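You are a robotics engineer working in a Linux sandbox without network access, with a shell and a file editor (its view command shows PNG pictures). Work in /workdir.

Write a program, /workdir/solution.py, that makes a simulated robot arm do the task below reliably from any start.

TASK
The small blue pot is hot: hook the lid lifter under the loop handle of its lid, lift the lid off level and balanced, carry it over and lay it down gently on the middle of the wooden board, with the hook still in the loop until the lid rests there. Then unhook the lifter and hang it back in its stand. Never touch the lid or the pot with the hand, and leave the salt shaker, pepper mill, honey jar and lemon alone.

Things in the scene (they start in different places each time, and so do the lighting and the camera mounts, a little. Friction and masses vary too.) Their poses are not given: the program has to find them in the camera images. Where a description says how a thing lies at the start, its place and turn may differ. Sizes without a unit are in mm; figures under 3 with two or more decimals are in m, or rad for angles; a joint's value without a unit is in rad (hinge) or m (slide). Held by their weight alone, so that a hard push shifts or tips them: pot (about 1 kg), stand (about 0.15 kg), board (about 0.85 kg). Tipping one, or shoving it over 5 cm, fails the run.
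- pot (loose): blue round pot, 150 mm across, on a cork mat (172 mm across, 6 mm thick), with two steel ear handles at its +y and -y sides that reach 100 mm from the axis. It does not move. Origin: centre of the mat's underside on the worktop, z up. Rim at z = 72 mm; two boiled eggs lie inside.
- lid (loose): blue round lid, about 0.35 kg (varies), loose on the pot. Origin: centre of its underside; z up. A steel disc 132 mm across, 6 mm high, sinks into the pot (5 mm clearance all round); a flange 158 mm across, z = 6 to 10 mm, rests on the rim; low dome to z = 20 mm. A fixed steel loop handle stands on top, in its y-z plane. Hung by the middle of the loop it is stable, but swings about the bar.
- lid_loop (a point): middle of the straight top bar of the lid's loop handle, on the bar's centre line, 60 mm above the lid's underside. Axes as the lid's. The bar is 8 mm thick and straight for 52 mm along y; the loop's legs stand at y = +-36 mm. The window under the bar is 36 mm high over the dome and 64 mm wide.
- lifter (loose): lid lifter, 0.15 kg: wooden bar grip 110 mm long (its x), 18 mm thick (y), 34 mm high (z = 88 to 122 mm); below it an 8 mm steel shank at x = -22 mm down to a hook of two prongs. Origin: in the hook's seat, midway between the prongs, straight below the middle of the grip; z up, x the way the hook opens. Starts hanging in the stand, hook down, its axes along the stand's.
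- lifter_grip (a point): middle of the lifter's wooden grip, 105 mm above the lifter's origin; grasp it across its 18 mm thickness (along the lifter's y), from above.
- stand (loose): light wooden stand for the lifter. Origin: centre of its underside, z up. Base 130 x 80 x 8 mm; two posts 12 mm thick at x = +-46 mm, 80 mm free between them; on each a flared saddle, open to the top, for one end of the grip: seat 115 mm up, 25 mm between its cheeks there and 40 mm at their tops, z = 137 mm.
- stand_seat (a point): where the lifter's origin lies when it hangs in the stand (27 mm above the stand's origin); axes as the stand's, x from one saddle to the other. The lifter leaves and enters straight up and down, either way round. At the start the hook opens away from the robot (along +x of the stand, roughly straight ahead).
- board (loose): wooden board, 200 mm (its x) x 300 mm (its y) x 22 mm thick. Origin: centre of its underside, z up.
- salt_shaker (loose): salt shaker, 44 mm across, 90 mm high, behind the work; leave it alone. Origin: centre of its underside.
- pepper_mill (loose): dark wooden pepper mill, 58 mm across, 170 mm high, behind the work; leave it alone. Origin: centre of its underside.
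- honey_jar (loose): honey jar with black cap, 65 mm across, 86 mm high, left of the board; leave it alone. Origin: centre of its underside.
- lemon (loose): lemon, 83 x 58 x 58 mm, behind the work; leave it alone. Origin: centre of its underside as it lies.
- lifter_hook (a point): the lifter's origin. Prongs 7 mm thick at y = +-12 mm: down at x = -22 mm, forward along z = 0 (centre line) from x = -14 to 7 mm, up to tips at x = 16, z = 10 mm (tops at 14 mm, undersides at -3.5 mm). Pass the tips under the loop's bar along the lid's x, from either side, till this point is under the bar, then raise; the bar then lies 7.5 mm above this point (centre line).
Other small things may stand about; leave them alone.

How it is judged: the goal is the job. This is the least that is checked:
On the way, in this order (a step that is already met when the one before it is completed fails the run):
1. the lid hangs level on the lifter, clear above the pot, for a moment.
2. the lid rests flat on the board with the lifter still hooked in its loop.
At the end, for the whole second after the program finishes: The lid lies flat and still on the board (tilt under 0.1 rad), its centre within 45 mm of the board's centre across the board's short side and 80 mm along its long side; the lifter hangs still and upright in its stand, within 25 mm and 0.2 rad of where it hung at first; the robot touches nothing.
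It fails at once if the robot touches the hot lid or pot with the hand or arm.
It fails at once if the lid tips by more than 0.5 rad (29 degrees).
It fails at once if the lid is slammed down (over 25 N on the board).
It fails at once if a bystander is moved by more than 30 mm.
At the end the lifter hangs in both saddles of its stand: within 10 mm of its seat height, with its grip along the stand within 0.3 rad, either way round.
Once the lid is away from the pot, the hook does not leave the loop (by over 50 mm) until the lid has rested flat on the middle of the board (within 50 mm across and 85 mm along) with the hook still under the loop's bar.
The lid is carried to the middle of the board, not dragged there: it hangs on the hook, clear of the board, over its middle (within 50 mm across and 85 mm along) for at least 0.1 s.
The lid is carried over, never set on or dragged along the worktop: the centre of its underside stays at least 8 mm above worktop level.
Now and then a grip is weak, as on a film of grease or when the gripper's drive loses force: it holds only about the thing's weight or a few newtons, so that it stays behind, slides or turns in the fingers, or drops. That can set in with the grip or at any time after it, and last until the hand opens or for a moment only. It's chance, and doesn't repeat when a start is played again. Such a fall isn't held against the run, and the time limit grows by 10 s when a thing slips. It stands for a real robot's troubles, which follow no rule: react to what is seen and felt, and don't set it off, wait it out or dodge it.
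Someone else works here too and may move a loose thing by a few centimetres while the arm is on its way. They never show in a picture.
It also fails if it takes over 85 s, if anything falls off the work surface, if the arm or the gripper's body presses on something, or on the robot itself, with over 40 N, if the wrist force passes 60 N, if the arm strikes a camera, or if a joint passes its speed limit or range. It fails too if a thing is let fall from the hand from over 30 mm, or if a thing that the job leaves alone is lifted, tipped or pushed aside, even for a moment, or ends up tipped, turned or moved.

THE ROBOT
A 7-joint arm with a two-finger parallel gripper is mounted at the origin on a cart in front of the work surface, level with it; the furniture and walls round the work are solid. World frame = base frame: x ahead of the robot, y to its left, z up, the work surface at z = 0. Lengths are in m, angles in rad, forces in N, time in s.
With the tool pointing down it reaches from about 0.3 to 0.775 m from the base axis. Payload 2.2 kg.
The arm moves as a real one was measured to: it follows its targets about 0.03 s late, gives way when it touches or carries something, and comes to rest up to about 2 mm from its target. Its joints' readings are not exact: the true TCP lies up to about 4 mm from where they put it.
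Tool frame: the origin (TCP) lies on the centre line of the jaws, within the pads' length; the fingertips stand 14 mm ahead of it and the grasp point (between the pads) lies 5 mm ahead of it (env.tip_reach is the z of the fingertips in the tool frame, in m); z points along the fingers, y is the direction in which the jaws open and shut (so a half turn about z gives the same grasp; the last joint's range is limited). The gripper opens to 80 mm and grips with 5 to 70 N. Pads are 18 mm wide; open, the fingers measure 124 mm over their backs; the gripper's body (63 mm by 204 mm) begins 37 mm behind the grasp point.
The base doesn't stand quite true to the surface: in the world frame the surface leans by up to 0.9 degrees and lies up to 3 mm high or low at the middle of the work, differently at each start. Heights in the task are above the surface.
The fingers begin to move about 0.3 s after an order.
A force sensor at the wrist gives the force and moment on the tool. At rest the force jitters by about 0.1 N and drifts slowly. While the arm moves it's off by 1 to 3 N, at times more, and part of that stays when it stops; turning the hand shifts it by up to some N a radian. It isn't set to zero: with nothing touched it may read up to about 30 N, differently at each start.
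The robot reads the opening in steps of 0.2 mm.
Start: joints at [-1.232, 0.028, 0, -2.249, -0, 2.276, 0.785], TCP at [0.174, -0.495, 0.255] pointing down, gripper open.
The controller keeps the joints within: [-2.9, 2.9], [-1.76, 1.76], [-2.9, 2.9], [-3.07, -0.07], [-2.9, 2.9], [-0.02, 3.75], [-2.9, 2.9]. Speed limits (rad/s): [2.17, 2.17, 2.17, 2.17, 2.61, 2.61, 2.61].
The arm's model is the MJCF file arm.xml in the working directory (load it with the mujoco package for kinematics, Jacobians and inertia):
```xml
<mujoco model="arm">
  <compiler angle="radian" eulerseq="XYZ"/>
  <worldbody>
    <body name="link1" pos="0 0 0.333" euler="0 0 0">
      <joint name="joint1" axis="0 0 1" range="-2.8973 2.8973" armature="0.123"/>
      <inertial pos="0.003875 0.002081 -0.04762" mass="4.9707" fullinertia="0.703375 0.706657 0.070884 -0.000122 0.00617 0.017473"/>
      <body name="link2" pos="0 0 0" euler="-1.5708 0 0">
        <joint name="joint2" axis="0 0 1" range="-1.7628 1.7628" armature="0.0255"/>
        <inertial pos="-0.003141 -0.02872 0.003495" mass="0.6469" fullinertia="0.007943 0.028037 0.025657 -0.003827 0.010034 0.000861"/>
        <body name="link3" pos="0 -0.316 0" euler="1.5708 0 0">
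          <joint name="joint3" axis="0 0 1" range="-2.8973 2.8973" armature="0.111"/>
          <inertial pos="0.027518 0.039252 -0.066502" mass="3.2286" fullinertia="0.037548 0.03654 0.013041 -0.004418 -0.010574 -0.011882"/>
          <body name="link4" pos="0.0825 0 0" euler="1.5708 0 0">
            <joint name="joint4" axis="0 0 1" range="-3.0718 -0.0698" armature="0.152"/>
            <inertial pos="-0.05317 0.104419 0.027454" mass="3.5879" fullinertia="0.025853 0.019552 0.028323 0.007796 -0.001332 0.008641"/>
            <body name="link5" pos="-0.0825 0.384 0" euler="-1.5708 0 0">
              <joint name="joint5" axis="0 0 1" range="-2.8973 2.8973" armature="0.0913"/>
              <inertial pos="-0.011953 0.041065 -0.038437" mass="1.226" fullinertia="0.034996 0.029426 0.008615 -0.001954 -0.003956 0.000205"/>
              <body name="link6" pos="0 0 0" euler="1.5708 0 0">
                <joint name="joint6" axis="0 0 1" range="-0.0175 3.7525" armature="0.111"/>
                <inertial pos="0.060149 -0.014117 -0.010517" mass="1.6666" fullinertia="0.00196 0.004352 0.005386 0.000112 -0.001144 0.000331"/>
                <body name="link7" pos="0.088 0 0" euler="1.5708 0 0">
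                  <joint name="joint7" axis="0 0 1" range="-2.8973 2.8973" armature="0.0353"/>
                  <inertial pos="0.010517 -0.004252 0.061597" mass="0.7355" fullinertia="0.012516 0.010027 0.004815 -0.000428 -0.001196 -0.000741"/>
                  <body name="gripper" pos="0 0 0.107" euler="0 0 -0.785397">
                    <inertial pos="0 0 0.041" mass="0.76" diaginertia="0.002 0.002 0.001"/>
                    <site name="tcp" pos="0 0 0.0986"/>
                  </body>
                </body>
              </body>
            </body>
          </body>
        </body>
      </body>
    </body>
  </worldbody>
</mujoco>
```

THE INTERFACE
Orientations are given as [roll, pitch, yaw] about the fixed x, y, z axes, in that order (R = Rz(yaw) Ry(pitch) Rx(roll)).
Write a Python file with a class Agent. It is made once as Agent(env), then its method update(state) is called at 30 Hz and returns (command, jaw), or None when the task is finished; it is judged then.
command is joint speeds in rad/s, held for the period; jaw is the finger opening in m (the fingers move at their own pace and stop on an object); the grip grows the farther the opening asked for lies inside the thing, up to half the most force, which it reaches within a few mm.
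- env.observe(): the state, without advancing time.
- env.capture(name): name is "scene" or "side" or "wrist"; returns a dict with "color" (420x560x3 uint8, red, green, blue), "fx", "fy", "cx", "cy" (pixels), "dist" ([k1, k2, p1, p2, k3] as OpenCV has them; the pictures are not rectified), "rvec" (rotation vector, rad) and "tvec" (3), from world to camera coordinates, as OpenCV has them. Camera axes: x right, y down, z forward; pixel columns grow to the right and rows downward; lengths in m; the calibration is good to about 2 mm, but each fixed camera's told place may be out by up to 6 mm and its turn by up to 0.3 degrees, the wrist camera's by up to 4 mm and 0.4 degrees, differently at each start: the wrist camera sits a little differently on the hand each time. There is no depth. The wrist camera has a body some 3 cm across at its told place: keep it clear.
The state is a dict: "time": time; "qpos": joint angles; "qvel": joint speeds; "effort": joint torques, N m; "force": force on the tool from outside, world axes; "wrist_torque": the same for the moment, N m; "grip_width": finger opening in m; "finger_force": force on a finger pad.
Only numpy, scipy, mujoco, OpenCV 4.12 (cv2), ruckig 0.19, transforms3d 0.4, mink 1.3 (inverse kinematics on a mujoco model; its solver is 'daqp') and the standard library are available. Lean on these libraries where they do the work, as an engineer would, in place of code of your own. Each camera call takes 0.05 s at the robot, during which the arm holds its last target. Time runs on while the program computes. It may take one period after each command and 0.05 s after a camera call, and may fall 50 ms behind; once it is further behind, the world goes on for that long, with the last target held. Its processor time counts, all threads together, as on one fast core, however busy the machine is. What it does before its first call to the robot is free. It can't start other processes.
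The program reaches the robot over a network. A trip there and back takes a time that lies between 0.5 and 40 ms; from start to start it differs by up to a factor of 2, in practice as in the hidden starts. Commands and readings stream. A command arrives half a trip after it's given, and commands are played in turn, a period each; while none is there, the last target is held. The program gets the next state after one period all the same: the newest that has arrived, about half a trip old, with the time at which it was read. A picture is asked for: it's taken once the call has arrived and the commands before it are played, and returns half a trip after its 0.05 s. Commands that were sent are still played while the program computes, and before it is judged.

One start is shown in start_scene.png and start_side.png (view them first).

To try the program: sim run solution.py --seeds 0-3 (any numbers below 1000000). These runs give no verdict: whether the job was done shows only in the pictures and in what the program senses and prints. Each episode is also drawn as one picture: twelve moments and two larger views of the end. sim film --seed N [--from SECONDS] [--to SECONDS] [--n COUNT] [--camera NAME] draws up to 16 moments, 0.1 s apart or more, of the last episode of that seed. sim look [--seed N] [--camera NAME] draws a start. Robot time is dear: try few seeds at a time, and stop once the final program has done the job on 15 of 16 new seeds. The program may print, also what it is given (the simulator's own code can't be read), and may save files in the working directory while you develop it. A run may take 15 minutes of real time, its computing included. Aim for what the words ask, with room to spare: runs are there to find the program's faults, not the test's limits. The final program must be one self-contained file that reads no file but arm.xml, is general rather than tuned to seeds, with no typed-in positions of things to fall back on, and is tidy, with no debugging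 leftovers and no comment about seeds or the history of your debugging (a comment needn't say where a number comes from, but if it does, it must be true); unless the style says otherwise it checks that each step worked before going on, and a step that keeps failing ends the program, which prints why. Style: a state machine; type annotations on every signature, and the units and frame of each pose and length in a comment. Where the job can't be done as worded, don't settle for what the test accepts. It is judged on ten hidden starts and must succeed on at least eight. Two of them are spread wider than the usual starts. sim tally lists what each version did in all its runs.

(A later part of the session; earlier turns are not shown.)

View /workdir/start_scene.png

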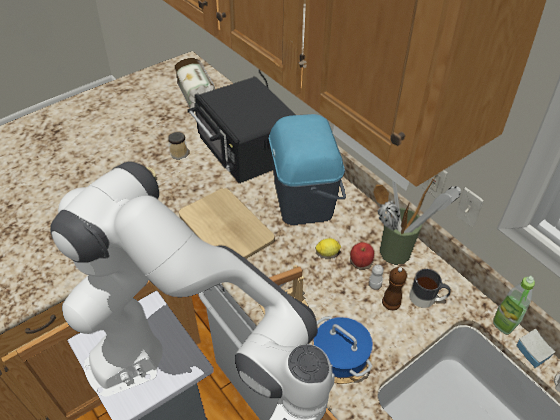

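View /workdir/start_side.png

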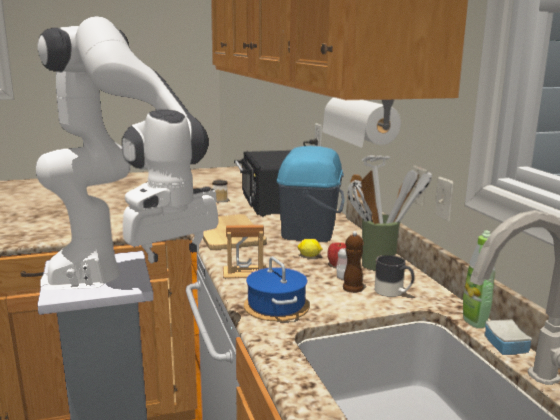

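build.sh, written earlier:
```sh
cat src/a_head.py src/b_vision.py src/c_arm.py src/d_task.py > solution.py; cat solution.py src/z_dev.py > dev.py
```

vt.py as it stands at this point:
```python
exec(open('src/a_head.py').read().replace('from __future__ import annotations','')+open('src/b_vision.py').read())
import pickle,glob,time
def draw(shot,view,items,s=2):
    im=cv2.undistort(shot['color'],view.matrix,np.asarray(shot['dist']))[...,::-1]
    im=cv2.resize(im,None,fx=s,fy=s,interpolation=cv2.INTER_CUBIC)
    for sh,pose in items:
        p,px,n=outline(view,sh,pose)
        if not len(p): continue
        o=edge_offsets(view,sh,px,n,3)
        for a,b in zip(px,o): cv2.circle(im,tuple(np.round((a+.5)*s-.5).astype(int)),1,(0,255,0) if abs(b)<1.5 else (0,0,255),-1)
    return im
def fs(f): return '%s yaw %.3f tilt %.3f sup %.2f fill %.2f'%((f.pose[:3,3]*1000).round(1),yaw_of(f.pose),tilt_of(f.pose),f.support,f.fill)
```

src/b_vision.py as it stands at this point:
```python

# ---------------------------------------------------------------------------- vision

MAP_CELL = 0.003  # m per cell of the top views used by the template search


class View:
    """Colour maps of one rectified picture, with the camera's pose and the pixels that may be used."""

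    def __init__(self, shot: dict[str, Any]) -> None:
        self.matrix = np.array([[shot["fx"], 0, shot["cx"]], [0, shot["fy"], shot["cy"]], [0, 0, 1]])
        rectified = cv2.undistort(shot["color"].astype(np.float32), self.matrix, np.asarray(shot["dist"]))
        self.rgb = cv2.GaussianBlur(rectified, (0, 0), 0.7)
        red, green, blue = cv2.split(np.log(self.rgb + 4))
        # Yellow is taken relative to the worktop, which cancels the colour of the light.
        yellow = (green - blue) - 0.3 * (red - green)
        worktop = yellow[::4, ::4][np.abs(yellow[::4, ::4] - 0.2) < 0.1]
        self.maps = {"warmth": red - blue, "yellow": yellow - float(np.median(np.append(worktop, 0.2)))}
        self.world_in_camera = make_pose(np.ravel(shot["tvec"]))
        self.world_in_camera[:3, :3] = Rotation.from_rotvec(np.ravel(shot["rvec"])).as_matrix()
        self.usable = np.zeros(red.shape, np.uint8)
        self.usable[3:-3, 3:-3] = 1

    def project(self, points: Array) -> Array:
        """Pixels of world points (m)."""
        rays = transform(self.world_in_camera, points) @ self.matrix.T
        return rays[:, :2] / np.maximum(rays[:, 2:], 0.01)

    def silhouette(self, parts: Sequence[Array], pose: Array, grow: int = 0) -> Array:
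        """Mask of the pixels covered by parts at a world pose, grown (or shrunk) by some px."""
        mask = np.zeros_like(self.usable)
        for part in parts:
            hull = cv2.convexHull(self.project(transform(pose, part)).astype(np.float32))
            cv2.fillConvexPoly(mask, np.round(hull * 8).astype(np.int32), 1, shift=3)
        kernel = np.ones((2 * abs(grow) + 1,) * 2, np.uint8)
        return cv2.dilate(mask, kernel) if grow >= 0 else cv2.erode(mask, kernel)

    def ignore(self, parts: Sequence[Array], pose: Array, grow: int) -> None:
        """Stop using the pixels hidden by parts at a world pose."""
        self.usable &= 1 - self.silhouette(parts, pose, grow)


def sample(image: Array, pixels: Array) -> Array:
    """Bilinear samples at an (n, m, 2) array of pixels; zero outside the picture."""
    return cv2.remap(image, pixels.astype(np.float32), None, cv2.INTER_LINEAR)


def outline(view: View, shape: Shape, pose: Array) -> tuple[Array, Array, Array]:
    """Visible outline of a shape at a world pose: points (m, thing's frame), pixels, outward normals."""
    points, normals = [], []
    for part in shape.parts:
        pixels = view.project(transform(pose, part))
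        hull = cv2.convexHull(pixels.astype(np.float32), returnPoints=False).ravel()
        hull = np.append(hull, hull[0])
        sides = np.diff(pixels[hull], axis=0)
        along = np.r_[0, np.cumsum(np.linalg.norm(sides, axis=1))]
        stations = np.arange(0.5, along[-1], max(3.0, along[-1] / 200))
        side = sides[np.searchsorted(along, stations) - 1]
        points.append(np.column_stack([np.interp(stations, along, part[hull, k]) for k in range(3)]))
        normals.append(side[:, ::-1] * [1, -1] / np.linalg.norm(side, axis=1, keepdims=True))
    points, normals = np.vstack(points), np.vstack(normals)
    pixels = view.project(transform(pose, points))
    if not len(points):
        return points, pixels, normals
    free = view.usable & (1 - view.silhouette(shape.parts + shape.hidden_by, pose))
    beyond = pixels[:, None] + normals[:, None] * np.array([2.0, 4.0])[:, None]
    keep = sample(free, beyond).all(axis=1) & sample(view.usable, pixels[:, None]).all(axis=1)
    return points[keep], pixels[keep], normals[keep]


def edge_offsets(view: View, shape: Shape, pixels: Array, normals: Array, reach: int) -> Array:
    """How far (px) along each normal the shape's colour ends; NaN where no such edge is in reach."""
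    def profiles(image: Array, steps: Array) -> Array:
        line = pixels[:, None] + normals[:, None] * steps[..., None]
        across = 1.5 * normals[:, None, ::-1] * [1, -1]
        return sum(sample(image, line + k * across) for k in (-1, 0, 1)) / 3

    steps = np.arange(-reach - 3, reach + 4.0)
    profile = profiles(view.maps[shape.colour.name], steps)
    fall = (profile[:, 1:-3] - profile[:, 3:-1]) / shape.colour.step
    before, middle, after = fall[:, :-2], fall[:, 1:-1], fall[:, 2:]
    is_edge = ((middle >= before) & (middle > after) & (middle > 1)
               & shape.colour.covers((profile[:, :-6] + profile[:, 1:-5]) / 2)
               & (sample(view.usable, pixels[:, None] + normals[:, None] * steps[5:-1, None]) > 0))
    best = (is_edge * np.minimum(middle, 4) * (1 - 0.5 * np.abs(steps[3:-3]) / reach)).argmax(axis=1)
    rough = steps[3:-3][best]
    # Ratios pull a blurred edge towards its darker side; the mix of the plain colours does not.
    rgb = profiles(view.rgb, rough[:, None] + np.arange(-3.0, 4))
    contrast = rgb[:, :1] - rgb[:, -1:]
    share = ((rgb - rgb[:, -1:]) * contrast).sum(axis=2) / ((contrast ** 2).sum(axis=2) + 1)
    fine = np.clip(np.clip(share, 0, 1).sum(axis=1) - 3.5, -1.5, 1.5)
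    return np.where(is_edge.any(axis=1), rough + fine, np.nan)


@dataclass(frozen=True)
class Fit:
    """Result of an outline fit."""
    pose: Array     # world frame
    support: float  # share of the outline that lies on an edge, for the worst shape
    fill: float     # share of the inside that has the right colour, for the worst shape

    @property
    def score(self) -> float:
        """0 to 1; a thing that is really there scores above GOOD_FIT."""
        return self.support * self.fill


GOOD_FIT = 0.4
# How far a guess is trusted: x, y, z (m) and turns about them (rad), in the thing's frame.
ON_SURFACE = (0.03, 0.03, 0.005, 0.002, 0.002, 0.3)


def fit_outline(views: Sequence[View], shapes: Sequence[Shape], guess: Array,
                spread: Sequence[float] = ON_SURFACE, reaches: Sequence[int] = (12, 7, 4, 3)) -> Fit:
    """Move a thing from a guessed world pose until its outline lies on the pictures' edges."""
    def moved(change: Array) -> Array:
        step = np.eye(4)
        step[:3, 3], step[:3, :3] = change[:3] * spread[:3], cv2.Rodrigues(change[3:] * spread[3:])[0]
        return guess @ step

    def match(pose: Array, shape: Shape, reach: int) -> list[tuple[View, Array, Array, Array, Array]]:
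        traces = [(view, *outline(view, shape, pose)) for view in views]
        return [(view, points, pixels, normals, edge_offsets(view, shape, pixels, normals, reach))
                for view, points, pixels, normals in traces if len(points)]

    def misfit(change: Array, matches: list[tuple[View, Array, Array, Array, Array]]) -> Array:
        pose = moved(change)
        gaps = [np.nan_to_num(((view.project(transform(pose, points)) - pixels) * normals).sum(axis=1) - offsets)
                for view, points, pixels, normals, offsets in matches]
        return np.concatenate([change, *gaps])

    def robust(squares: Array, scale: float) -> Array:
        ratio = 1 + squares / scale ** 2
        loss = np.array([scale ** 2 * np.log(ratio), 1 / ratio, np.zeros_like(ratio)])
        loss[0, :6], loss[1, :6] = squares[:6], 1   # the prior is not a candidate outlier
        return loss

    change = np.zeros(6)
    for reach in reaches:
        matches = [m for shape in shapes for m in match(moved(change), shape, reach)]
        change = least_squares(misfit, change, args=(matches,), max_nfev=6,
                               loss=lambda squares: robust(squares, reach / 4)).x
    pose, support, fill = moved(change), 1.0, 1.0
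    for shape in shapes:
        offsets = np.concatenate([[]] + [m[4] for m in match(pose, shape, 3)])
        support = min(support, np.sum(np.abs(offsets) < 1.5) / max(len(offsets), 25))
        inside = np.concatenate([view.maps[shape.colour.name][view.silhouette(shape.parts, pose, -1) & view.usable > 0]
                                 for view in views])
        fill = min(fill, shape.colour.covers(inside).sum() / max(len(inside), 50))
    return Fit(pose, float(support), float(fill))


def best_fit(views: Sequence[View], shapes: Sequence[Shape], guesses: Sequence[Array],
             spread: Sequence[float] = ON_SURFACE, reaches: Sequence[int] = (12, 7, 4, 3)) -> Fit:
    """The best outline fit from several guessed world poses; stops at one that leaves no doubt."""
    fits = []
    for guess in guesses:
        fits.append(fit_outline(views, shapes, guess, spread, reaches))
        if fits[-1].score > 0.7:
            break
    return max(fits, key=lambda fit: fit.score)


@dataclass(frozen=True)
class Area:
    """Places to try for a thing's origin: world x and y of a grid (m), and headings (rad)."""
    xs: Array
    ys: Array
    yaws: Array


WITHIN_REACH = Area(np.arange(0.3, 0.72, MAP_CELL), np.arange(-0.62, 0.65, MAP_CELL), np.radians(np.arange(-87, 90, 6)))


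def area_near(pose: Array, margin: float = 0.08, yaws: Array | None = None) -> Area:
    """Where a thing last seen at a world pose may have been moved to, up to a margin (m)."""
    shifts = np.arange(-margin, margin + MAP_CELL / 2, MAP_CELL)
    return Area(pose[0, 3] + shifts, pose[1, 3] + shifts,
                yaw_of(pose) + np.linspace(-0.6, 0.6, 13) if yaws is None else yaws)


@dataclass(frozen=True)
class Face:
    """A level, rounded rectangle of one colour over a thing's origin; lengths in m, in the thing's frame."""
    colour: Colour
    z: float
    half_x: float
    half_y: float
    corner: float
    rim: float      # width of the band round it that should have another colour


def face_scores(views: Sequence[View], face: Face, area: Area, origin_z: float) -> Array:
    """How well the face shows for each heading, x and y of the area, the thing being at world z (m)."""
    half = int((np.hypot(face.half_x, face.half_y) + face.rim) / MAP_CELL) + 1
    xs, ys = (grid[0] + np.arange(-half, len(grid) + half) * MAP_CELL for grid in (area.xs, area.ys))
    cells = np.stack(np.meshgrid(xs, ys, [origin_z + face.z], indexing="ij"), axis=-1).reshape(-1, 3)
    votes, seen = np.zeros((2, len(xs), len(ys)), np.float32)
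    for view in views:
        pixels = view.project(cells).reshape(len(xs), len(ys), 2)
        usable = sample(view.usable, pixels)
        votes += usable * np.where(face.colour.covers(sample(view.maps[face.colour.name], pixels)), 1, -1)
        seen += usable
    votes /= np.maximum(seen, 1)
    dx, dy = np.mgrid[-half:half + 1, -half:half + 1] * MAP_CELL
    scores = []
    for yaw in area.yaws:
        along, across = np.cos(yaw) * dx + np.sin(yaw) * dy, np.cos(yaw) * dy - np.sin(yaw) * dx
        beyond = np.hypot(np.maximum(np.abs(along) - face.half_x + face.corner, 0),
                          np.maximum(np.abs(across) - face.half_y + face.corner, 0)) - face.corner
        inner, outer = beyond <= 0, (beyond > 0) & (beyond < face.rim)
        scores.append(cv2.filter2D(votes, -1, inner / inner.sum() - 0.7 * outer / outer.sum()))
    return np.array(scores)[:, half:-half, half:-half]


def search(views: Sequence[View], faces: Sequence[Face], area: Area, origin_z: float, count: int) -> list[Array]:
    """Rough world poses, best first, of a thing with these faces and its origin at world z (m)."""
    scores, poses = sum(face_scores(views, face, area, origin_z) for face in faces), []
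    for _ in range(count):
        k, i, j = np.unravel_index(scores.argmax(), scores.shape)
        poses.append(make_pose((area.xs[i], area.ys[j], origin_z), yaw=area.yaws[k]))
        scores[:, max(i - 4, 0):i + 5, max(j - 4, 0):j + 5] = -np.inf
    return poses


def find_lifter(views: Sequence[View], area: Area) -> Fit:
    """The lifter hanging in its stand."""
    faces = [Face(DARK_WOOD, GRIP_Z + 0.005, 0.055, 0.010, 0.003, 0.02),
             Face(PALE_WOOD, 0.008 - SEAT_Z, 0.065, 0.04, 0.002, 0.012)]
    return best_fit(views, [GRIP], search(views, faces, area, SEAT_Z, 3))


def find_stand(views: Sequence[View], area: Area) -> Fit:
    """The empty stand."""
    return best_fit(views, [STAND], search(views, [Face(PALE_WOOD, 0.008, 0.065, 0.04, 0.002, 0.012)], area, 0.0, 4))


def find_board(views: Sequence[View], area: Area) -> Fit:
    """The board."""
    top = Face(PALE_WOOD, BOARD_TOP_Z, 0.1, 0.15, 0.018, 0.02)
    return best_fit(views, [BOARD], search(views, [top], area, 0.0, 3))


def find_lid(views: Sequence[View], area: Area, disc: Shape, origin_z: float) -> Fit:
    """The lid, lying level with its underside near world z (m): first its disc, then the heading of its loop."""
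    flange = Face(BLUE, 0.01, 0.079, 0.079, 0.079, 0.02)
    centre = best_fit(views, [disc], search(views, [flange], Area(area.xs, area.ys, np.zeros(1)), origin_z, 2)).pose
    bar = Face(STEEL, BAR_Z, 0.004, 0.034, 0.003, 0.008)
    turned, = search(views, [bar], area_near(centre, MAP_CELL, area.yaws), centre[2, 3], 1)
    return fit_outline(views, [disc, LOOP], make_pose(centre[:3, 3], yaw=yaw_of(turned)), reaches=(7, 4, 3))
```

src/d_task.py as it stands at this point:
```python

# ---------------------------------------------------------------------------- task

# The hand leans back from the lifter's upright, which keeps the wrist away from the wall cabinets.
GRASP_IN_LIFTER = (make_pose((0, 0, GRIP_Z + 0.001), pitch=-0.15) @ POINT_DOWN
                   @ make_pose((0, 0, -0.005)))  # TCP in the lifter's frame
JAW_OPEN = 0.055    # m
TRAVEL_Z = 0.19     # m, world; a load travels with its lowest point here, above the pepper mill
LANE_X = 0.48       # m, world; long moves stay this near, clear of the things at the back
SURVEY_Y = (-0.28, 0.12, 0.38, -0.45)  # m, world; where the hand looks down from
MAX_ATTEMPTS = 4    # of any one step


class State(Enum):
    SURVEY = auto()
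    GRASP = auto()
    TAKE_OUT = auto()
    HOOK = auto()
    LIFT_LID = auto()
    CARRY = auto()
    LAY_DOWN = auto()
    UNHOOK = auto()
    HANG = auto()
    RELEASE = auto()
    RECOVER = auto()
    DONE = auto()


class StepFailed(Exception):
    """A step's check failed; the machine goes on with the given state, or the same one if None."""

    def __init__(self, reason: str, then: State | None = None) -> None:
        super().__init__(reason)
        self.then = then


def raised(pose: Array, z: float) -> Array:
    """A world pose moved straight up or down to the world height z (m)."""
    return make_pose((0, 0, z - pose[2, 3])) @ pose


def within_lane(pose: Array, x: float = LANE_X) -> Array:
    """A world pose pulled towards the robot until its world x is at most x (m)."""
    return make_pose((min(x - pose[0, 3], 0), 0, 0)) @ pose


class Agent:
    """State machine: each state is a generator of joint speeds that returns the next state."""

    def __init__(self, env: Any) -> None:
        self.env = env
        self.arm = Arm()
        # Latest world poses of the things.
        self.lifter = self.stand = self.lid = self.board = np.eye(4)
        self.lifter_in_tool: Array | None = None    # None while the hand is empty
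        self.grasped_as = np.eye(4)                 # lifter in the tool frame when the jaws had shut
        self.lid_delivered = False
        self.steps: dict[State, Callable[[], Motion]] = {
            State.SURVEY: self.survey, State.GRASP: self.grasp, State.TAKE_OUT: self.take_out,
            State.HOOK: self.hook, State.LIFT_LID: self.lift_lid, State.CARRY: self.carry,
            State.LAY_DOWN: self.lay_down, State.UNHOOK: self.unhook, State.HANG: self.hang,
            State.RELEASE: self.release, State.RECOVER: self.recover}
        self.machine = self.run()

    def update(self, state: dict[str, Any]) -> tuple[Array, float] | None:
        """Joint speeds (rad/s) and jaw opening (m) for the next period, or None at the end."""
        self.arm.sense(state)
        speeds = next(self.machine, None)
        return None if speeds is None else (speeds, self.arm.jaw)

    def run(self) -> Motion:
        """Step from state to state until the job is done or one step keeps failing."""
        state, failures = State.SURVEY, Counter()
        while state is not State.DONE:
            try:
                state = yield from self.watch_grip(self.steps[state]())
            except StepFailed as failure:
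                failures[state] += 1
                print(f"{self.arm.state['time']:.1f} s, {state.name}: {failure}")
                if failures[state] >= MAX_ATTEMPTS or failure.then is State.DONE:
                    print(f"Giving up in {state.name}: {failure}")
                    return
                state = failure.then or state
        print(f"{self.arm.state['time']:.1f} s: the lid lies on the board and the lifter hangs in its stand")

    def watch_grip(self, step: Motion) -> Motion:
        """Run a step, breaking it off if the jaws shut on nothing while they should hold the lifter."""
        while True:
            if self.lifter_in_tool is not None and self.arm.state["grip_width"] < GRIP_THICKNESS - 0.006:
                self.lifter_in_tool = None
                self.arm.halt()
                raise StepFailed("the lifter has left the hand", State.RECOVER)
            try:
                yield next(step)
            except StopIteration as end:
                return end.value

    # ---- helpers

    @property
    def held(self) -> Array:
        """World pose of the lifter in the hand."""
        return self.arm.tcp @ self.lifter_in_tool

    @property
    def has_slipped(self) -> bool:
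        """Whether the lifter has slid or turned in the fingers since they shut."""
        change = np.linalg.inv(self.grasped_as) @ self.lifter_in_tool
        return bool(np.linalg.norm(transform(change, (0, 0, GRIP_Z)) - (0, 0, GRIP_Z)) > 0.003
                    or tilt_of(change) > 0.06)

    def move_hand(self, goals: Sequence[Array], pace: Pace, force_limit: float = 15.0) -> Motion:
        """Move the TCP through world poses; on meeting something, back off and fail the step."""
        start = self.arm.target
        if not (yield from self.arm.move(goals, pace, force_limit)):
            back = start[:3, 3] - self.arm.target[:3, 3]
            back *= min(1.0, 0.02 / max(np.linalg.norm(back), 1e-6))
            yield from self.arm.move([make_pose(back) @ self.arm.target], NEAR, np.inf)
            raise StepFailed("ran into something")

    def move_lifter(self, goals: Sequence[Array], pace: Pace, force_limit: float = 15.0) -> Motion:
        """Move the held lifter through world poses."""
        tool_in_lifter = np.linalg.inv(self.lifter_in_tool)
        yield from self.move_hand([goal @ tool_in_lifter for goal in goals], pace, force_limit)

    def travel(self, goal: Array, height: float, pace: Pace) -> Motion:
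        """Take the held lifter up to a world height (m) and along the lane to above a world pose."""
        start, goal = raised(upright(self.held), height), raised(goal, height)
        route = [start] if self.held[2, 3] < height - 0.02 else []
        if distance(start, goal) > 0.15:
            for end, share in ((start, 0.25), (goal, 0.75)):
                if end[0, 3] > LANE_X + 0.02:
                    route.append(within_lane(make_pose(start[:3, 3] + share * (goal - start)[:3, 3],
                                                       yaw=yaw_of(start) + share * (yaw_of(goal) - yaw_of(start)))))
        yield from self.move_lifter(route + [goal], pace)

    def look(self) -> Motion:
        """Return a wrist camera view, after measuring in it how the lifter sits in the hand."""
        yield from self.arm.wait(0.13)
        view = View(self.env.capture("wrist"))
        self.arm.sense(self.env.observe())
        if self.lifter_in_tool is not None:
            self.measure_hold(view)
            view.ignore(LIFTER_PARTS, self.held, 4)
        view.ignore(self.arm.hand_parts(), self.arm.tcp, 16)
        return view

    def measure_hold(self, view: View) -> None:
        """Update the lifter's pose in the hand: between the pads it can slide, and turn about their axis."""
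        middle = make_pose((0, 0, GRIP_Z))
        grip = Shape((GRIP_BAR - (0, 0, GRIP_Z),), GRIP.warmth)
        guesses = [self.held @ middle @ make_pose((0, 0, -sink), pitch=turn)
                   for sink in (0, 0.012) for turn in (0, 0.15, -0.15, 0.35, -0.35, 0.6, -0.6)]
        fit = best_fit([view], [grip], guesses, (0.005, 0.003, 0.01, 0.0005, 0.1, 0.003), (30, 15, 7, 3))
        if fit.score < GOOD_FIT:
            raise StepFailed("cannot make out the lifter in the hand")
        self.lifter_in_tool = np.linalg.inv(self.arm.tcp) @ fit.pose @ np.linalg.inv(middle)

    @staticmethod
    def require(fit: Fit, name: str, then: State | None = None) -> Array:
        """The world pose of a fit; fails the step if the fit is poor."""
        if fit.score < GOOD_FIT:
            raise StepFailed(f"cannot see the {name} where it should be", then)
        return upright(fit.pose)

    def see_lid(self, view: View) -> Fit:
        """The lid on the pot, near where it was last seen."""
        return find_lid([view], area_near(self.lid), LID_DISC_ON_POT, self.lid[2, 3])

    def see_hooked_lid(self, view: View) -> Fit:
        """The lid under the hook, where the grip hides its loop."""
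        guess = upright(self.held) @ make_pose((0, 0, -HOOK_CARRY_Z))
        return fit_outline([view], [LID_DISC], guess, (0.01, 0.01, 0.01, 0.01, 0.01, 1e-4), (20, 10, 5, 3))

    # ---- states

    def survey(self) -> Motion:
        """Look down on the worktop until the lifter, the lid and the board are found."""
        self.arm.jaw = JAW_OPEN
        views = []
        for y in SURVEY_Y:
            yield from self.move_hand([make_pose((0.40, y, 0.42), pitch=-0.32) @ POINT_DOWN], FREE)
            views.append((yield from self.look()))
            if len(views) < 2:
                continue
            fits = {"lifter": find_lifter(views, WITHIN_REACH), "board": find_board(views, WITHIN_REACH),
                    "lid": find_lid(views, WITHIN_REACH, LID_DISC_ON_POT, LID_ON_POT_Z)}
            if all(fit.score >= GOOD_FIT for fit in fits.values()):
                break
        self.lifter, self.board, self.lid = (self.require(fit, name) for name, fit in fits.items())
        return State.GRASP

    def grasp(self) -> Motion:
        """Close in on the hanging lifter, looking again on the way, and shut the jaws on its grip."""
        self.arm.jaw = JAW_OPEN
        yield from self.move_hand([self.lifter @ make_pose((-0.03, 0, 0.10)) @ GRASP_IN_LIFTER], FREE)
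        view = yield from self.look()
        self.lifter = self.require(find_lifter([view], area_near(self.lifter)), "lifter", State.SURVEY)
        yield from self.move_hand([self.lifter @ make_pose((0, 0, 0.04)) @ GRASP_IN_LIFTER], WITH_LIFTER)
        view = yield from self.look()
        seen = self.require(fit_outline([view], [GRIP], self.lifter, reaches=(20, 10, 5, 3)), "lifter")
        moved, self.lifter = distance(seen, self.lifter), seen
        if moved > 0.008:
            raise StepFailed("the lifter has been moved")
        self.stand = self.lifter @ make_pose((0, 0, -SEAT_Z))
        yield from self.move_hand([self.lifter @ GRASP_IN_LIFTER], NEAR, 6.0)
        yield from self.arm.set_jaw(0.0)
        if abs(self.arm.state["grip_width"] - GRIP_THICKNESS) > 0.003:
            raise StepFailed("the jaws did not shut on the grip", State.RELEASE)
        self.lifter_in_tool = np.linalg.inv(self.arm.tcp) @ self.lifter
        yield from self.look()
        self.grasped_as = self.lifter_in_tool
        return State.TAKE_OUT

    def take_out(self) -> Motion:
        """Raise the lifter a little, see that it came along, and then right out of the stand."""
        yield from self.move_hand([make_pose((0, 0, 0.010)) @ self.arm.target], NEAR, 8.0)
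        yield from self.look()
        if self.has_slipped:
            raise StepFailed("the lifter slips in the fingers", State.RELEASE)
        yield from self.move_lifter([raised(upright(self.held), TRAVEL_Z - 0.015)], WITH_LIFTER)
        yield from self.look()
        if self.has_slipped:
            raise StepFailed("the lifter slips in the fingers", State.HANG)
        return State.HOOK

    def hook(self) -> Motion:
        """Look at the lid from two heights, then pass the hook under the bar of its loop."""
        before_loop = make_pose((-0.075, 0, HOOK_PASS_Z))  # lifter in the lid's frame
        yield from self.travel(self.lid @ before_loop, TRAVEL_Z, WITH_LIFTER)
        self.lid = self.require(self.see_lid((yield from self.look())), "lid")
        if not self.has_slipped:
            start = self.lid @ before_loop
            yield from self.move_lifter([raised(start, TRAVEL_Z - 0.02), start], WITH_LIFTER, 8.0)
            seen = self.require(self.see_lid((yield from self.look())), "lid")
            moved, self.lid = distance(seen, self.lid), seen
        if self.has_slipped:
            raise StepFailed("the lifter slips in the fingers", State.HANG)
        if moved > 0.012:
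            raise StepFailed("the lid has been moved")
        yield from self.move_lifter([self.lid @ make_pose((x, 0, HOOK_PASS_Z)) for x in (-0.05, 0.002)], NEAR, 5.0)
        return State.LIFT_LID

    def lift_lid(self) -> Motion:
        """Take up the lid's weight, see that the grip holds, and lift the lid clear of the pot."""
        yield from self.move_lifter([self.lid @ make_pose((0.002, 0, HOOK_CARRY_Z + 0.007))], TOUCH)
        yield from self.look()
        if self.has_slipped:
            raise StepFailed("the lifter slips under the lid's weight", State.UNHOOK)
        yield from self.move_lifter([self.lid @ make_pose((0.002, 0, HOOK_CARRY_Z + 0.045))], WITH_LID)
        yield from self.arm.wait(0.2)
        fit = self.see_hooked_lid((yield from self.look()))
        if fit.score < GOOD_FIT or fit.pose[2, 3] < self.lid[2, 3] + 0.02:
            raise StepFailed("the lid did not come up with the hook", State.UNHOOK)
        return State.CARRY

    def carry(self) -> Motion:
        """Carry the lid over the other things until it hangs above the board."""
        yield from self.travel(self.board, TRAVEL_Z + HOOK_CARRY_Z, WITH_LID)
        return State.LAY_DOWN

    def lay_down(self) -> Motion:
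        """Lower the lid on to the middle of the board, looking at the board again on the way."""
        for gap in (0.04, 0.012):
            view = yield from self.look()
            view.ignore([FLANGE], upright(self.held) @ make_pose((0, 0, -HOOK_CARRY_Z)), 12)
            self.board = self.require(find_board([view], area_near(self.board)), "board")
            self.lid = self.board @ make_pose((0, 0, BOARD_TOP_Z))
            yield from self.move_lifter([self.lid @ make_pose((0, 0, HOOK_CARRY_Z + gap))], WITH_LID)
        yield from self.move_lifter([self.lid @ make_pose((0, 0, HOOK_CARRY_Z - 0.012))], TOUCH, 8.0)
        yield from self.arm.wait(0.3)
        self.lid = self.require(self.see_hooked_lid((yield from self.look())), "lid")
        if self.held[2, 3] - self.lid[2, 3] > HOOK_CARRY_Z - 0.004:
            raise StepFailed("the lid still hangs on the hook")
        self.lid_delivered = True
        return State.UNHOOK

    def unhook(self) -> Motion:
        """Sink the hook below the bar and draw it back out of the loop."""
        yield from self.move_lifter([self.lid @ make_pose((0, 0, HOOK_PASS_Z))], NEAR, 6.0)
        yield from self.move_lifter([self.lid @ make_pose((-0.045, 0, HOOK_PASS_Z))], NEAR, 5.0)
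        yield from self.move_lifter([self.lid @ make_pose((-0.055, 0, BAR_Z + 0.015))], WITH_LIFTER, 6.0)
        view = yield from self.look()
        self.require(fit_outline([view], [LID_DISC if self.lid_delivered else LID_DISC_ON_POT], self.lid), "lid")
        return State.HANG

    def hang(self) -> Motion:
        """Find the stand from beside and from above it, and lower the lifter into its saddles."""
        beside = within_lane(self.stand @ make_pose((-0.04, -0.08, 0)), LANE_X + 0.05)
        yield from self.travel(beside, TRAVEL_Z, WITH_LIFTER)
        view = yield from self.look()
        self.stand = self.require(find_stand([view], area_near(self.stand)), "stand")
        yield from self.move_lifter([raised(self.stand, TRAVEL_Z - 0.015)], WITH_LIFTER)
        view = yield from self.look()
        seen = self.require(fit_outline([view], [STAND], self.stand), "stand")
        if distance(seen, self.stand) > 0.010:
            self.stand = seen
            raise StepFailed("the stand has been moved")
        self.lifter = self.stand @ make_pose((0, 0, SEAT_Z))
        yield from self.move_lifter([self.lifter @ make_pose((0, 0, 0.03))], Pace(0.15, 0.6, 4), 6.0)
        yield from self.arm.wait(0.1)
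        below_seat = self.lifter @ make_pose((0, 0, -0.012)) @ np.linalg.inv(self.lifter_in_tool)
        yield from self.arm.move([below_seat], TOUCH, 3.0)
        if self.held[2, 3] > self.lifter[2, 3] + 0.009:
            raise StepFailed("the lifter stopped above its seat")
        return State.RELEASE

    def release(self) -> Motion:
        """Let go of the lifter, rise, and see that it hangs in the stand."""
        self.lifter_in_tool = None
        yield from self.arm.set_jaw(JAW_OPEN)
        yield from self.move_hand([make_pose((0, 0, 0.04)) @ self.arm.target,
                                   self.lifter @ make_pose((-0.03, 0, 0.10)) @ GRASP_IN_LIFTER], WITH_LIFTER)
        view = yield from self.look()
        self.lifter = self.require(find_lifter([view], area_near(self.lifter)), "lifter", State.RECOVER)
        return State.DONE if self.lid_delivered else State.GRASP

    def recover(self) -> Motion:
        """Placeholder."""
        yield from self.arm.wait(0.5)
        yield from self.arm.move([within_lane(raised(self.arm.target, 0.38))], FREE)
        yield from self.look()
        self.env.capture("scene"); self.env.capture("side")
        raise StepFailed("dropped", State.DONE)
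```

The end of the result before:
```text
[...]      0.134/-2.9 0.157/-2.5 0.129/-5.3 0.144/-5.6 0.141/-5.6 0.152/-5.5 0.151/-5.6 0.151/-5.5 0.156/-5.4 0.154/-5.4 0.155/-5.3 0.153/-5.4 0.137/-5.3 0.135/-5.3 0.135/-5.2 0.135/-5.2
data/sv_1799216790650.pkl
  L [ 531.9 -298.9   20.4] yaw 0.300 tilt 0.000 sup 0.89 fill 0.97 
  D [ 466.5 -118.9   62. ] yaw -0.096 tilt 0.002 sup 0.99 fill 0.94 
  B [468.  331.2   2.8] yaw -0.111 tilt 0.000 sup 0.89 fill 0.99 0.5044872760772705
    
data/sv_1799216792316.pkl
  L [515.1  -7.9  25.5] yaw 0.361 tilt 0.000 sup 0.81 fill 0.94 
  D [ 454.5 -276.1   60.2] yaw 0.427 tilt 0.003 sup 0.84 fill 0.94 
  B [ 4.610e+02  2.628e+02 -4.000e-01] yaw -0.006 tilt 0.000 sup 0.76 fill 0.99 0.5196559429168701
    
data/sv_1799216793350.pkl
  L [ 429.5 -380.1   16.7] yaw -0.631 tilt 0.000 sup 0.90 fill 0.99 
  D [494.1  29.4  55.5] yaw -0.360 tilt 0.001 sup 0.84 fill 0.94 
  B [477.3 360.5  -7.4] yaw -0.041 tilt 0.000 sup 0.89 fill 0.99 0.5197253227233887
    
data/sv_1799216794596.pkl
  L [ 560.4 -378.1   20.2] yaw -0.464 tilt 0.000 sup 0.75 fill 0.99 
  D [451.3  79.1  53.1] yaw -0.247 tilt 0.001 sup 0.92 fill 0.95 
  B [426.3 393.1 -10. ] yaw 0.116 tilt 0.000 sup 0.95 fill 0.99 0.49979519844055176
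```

```bash
cd /workdir; python - <<'E'
s=open('src/b_vision.py').read()
a=s.index("    best = (is_edge *"); b=s.index("@dataclass(frozen=True)\nclass Fit")
s=s[:a]+'''    score = is_edge * np.minimum(middle, 4) * (1 - 0.5 * np.abs(steps[3:-3]) / reach)
    best = np.arange(len(pixels)), score.argmax(axis=1)
    rough = steps[3:-3][best[1]]
    # Below a pixel, the colour ratio is misled by blur and the plain colours by shading: take their mean.
    by_ratio = 0.5 * (before - after)[best] / np.minimum((before - 2 * middle + after)[best], -1e-6)
    rgb = profiles(view.rgb, rough[:, None] + np.arange(-3.0, 4))
    contrast = rgb[:, :1] - rgb[:, -1:]
    share = ((rgb - rgb[:, -1:]) * contrast).sum(axis=2) / ((contrast ** 2).sum(axis=2) + 1)
    by_colour = np.clip(np.clip(share, 0, 1).sum(axis=1) - 3.5, -1.5, 1.5)
    return np.where(is_edge[best], rough + (by_ratio + by_colour) / 2, np.nan)


'''+s[b:]
open('src/b_vision.py','w').write(s)

s=open('src/d_task.py').read()
def rep(a,b):
    global s
    assert a in s,a
    s=s.replace(a,b)
rep("GRIP.warmth","DARK_WOOD")
rep('''        self.grasped_as = np.eye(4)                 # lifter in the tool frame when the jaws had shut
''','''        self.has_slipped = False                    # since the jaws last shut
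''')
a=s.index("    @property\n    def has_slipped"); b=s.index("    def move_hand")
s=s[:a]+'''    def check_grip(self, then: State) -> None:
        """Fail the step if the lifter has slipped or the pads have lost their force."""
        if self.has_slipped or self.arm.state["finger_force"] < FIRM_GRIP:
            raise StepFailed("the grip on the lifter is weak", then)

'''+s[b:]
rep("MAX_ATTEMPTS =","FIRM_GRIP = 20.0    # N on a pad\nMAX_ATTEMPTS =")
rep('''        self.lifter_in_tool = np.linalg.inv(self.arm.tcp) @ fit.pose @ np.linalg.inv(middle)
''','''        if distance(fit.pose, self.held @ middle) > 0.003 or tilt_of(np.linalg.inv(self.held) @ fit.pose) > 0.05:
            self.lifter_in_tool = np.linalg.inv(self.arm.tcp) @ fit.pose @ np.linalg.inv(middle)
            self.has_slipped = True
''')
rep('''    def measure_hold(self, view: View) -> None:
        """Update the lifter's pose in the hand: between the pads it can slide, and turn about their axis."""
''','''    def see_held_lifter(self, view: View) -> Array:
        """World pose of the lifter in the hand: between the pads it can slide, and turn about their axis."""
''')
a=s.index("        if distance(fit.pose, self.held @ middle)"); b=s.index("    @staticmethod\n    def require")
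s=s[:a]+"        return fit.pose @ np.linalg.inv(middle)\n\n"+s[b:]
rep('''            self.measure_hold(view)
''','''            seen = self.see_held_lifter(view)
            change = np.linalg.inv(self.held @ GRIP_IN_LIFTER) @ seen @ GRIP_IN_LIFTER
            if np.linalg.norm(change[:3, 3]) > 0.003 or tilt_of(change) > 0.05:
                self.lifter_in_tool, self.has_slipped = np.linalg.inv(self.arm.tcp) @ seen, True
''')
rep("        middle = make_pose((0, 0, GRIP_Z))\n","")
rep("self.held @ middle @","self.held @ GRIP_IN_LIFTER @"); rep("np.linalg.inv(middle)","np.linalg.inv(GRIP_IN_LIFTER)")
rep("# The hand leans","GRIP_IN_LIFTER = make_pose((0, 0, GRIP_Z))\n# The hand leans")
rep('''        self.stand = self.lifter @ make_pose((0, 0, -SEAT_Z))
        yield from self.move_hand([self.lifter @ GRASP_IN_LIFTER], NEAR, 6.0)
''','''        yield from self.move_hand([self.lifter @ GRASP_IN_LIFTER], NEAR, 6.0)
        view = yield from self.look()
        if distance(self.require(fit_outline([view], [GRIP], self.lifter), "lifter", State.RELEASE), self.lifter) > 0.004:
            raise StepFailed("the lifter has been moved", State.RELEASE)
        self.stand = self.lifter @ make_pose((0, 0, -SEAT_Z))
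''')
rep('''        self.lifter_in_tool = np.linalg.inv(self.arm.tcp) @ self.lifter
        yield from self.look()
        self.grasped_as = self.lifter_in_tool
''','''        # The stand holds the lifter upright, which is surer than the tilt that the camera sees.
        self.lifter_in_tool = np.linalg.inv(self.arm.tcp) @ self.lifter
        grip = upright(self.see_held_lifter(View(self.env.capture("wrist"))) @ GRIP_IN_LIFTER)
        self.lifter_in_tool = np.linalg.inv(self.arm.tcp) @ grip @ np.linalg.inv(GRIP_IN_LIFTER)
        self.has_slipped = False
        self.check_grip(State.RELEASE)
''')
rep('''        if self.has_slipped:
            raise StepFailed("the lifter slips in the fingers", State.RELEASE)
''','''        self.check_grip(State.RELEASE)
''')
rep('''        if not self.has_slipped:
            start = self.lid @ before_loop
            yield from self.move_lifter([raised(start, TRAVEL_Z - 0.02), start], WITH_LIFTER, 8.0)
            seen = self.require(self.see_lid((yield from self.look())), "lid")
            moved, self.lid = distance(seen, self.lid), seen
''','''        self.check_grip(State.HANG)
        start = self.lid @ before_loop
        yield from self.move_lifter([raised(start, TRAVEL_Z - 0.02), start], WITH_LIFTER, 8.0)
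        seen = self.require(self.see_lid((yield from self.look())), "lid")
        moved, self.lid = distance(seen, self.lid), seen
''')
rep('''        if self.has_slipped:
            raise StepFailed("the lifter slips in the fingers", State.HANG)
''','''        self.check_grip(State.HANG)
''')
rep('''        if self.has_slipped:
            raise StepFailed("the lifter slips under the lid's weight", State.UNHOOK)
''','''        self.check_grip(State.UNHOOK)
''')
rep("for gap in (0.04, 0.012):","for gap in (0.05, 0.012, 0.008):")
open('src/d_task.py','w').write(s)
E
OMP_NUM_THREADS=1 python t4.py 'data/r_*' | grep '/-'; mkdir -p old; mv data/r_* old; sh build.sh; sim run dev.py --seeds 1,4,5,7,8,9,10,11 | grep -v drawn
```

```text
     0.148/-3.7 0.147/-3.7 0.150/-3.8 0.149/-3.6 0.150/-3.6 0.148/-3.6 0.148/-3.6 0.148/-3.7 0.148/-3.6 0.147/-3.7 0.149/-3.6 0.148/-3.9 0.149/-3.7
     0.172/-1.6 0.176/-1.6 0.163/-1.8 0.161/-1.8 0.155/-1.8 0.153/-1.8 0.153/-1.8 0.154/-1.9 0.154/-2.0 0.154/-2.0 0.155/-1.9 0.158/-1.9 0.165/-1.8
     0.144/-4.0 0.142/-15.8 0.146/-4.5 0.144/-4.6 0.143/-4.6 0.143/-4.6 0.141/-4.6 0.141/-4.6 0.141/-4.6 0.140/-4.6 0.137/-4.6 0.136/-4.7 0.138/-4.7 0.163/-4.4 0.141/-4.7
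     0.165/-2.6 0.161/-2.8 0.158/-2.6 0.159/-2.7 0.160/-2.7 0.159/-2.8 0.155/-2.9 0.157/-2.6 0.157/-2.7 0.157/-2.7 0.157/-2.7 0.157/-2.7
     0.164/-2.3 0.167/-2.1 0.162/-5.1 0.158/-5.1 0.159/-5.1 0.158/-5.1 0.157/-5.1 0.158/-5.0 0.158/-5.0 0.158/-5.0 0.157/-5.0 0.158/-5.0 0.161/-5.1 0.162/-5.1 0.162/-5.1 0.162/-5.1
seed 1: ran (48.98 s, 0.84 s of it while the program computed)
  peaks (forces smoothed over 0.04 s; joint_speed as a share of its limit): {'wrist_N': 6.94, 'joint_speed': 0.52}
  printed:
    10.2 s, TAKE_OUT: the grip on the lifter is weak
    22.6 s, TAKE_OUT: the grip on the lifter is weak
    35.1 s, TAKE_OUT: the grip on the lifter is weak
    47.6 s, TAKE_OUT: the grip on the lifter is weak
    Giving up in TAKE_OUT: the grip on the lifter is weak
    data/r_1799217801_c968.pkl SURVEY 0.0 GRASP 3.3 TAKE_OUT 8.1 HANG 10.2 RELEASE 14.9 GRASP 17.2 TAKE_OUT 20.6 HANG 22.6 RELEASE 27.4 GRASP 29.6 TAKE_OUT 33.1 HANG 35.1 RELEASE 39.9 GRASP 42.1 TAKE_OUT 45.5
seed 4: ran (43.23 s, 1.34 s of it while the program computed)
  peaks (forces smoothed over 0.04 s; joint_speed as a share of its limit): {'wrist_N': 6.1, 'joint_speed': 0.52}
  printed:
    41.9 s: the lid lies on the board and the lifter hangs in its stand
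    data/r_1799217801_85e4.pkl SURVEY 0.0 GRASP 3.3 TAKE_OUT 8.9 HOOK 10.9 LIFT_LID 15.4 CARRY 18.5 LAY_DOWN 23.5 UNHOOK 29.4 HANG 31.6 RELEASE 39.6
seed 5: ran (42.43 s, 1.13 s of it while the program computed)
  peaks (forces smoothed over 0.04 s; joint_speed as a share of its limit): {'wrist_N': 5.22, 'joint_speed': 0.52}
  printed:
    41.0 s: the lid lies on the board and the lifter hangs in its stand
    data/r_1799217801_304f.pkl SURVEY 0.0 GRASP 3.3 TAKE_OUT 8.2 HOOK 10.3 LIFT_LID 14.7 CARRY 17.8 LAY_DOWN 24.1 UNHOOK 30.0 HANG 32.3 RELEASE 38.8
seed 7: ran (39.7 s, 1.03 s of it while the program computed)
  peaks (forces smoothed over 0.04 s; joint_speed as a share of its limit): {'wrist_N': 5.67, 'joint_speed': 0.52}
  printed:
    38.3 s: the lid lies on the board and the lifter hangs in its stand
    data/r_1799217801_6e74.pkl SURVEY 0.0 GRASP 3.3 TAKE_OUT 8.1 HOOK 10.2 LIFT_LID 14.0 CARRY 17.2 LAY_DOWN 21.5 UNHOOK 27.3 HANG 29.6 RELEASE 36.1
seed 8: ran (41.24 s, 1.03 s of it while the program computed)
  peaks (forces smoothed over 0.04 s; joint_speed as a share of its limit): {'wrist_N': 6.21, 'joint_speed': 0.52}; upsets: ['board was moved 16 mm at 24.7 s']
  printed:
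    39.9 s: the lid lies on the board and the lifter hangs in its stand
    data/r_1799217841_e205.pkl SURVEY 0.0 GRASP 3.3 TAKE_OUT 8.5 HOOK 10.6 LIFT_LID 15.0 CARRY 18.2 LAY_DOWN 21.7 UNHOOK 27.9 HANG 30.2 RELEASE 37.6
seed 9: ran (38.35 s, 7.58 s of it while the program computed)
  peaks (forces smoothed over 0.04 s; joint_speed as a share of its limit): {'wrist_N': 2.66, 'joint_speed': 0.52}
  printed:
    8.9 s, SURVEY: cannot see the lifter where it should be
    18.1 s, SURVEY: cannot see the lifter where it should be
    27.2 s, SURVEY: cannot see the lifter where it should be
    36.4 s, SURVEY: cannot see the lifter where it should be
    Giving up in SURVEY: cannot see the lifter where it should be
    data/r_1799217841_e977.pkl SURVEY 0.0 SURVEY 8.9 SURVEY 18.1 SURVEY 27.2
seed 10: ran (42.68 s, 1.09 s of it while the program computed)
  peaks (forces smoothed over 0.04 s; joint_speed as a share of its limit): {'wrist_N': 5.02, 'joint_speed': 0.64}
  printed:
    41.3 s: the lid lies on the board and the lifter hangs in its stand
    data/r_1799217842_f593.pkl SURVEY 0.0 GRASP 3.3 TAKE_OUT 8.8 HOOK 10.8 LIFT_LID 15.3 CARRY 18.5 LAY_DOWN 22.7 UNHOOK 28.6 HANG 30.9 RELEASE 39.0
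seed 11: ran (42.63 s, 1.09 s of it while the program computed)
  peaks (forces smoothed over 0.04 s; joint_speed as a share of its limit): {'wrist_N': 5.04, 'joint_speed': 0.52}
  printed:
    41.2 s: the lid lies on the board and the lifter hangs in its stand
    data/r_1799217853_21ca.pkl SURVEY 0.0 GRASP 3.3 TAKE_OUT 8.8 HOOK 10.9 LIFT_LID 16.2 CARRY 19.3 LAY_DOWN 23.0 UNHOOK 28.9 HANG 31.1 RELEASE 39.0
8 run
```

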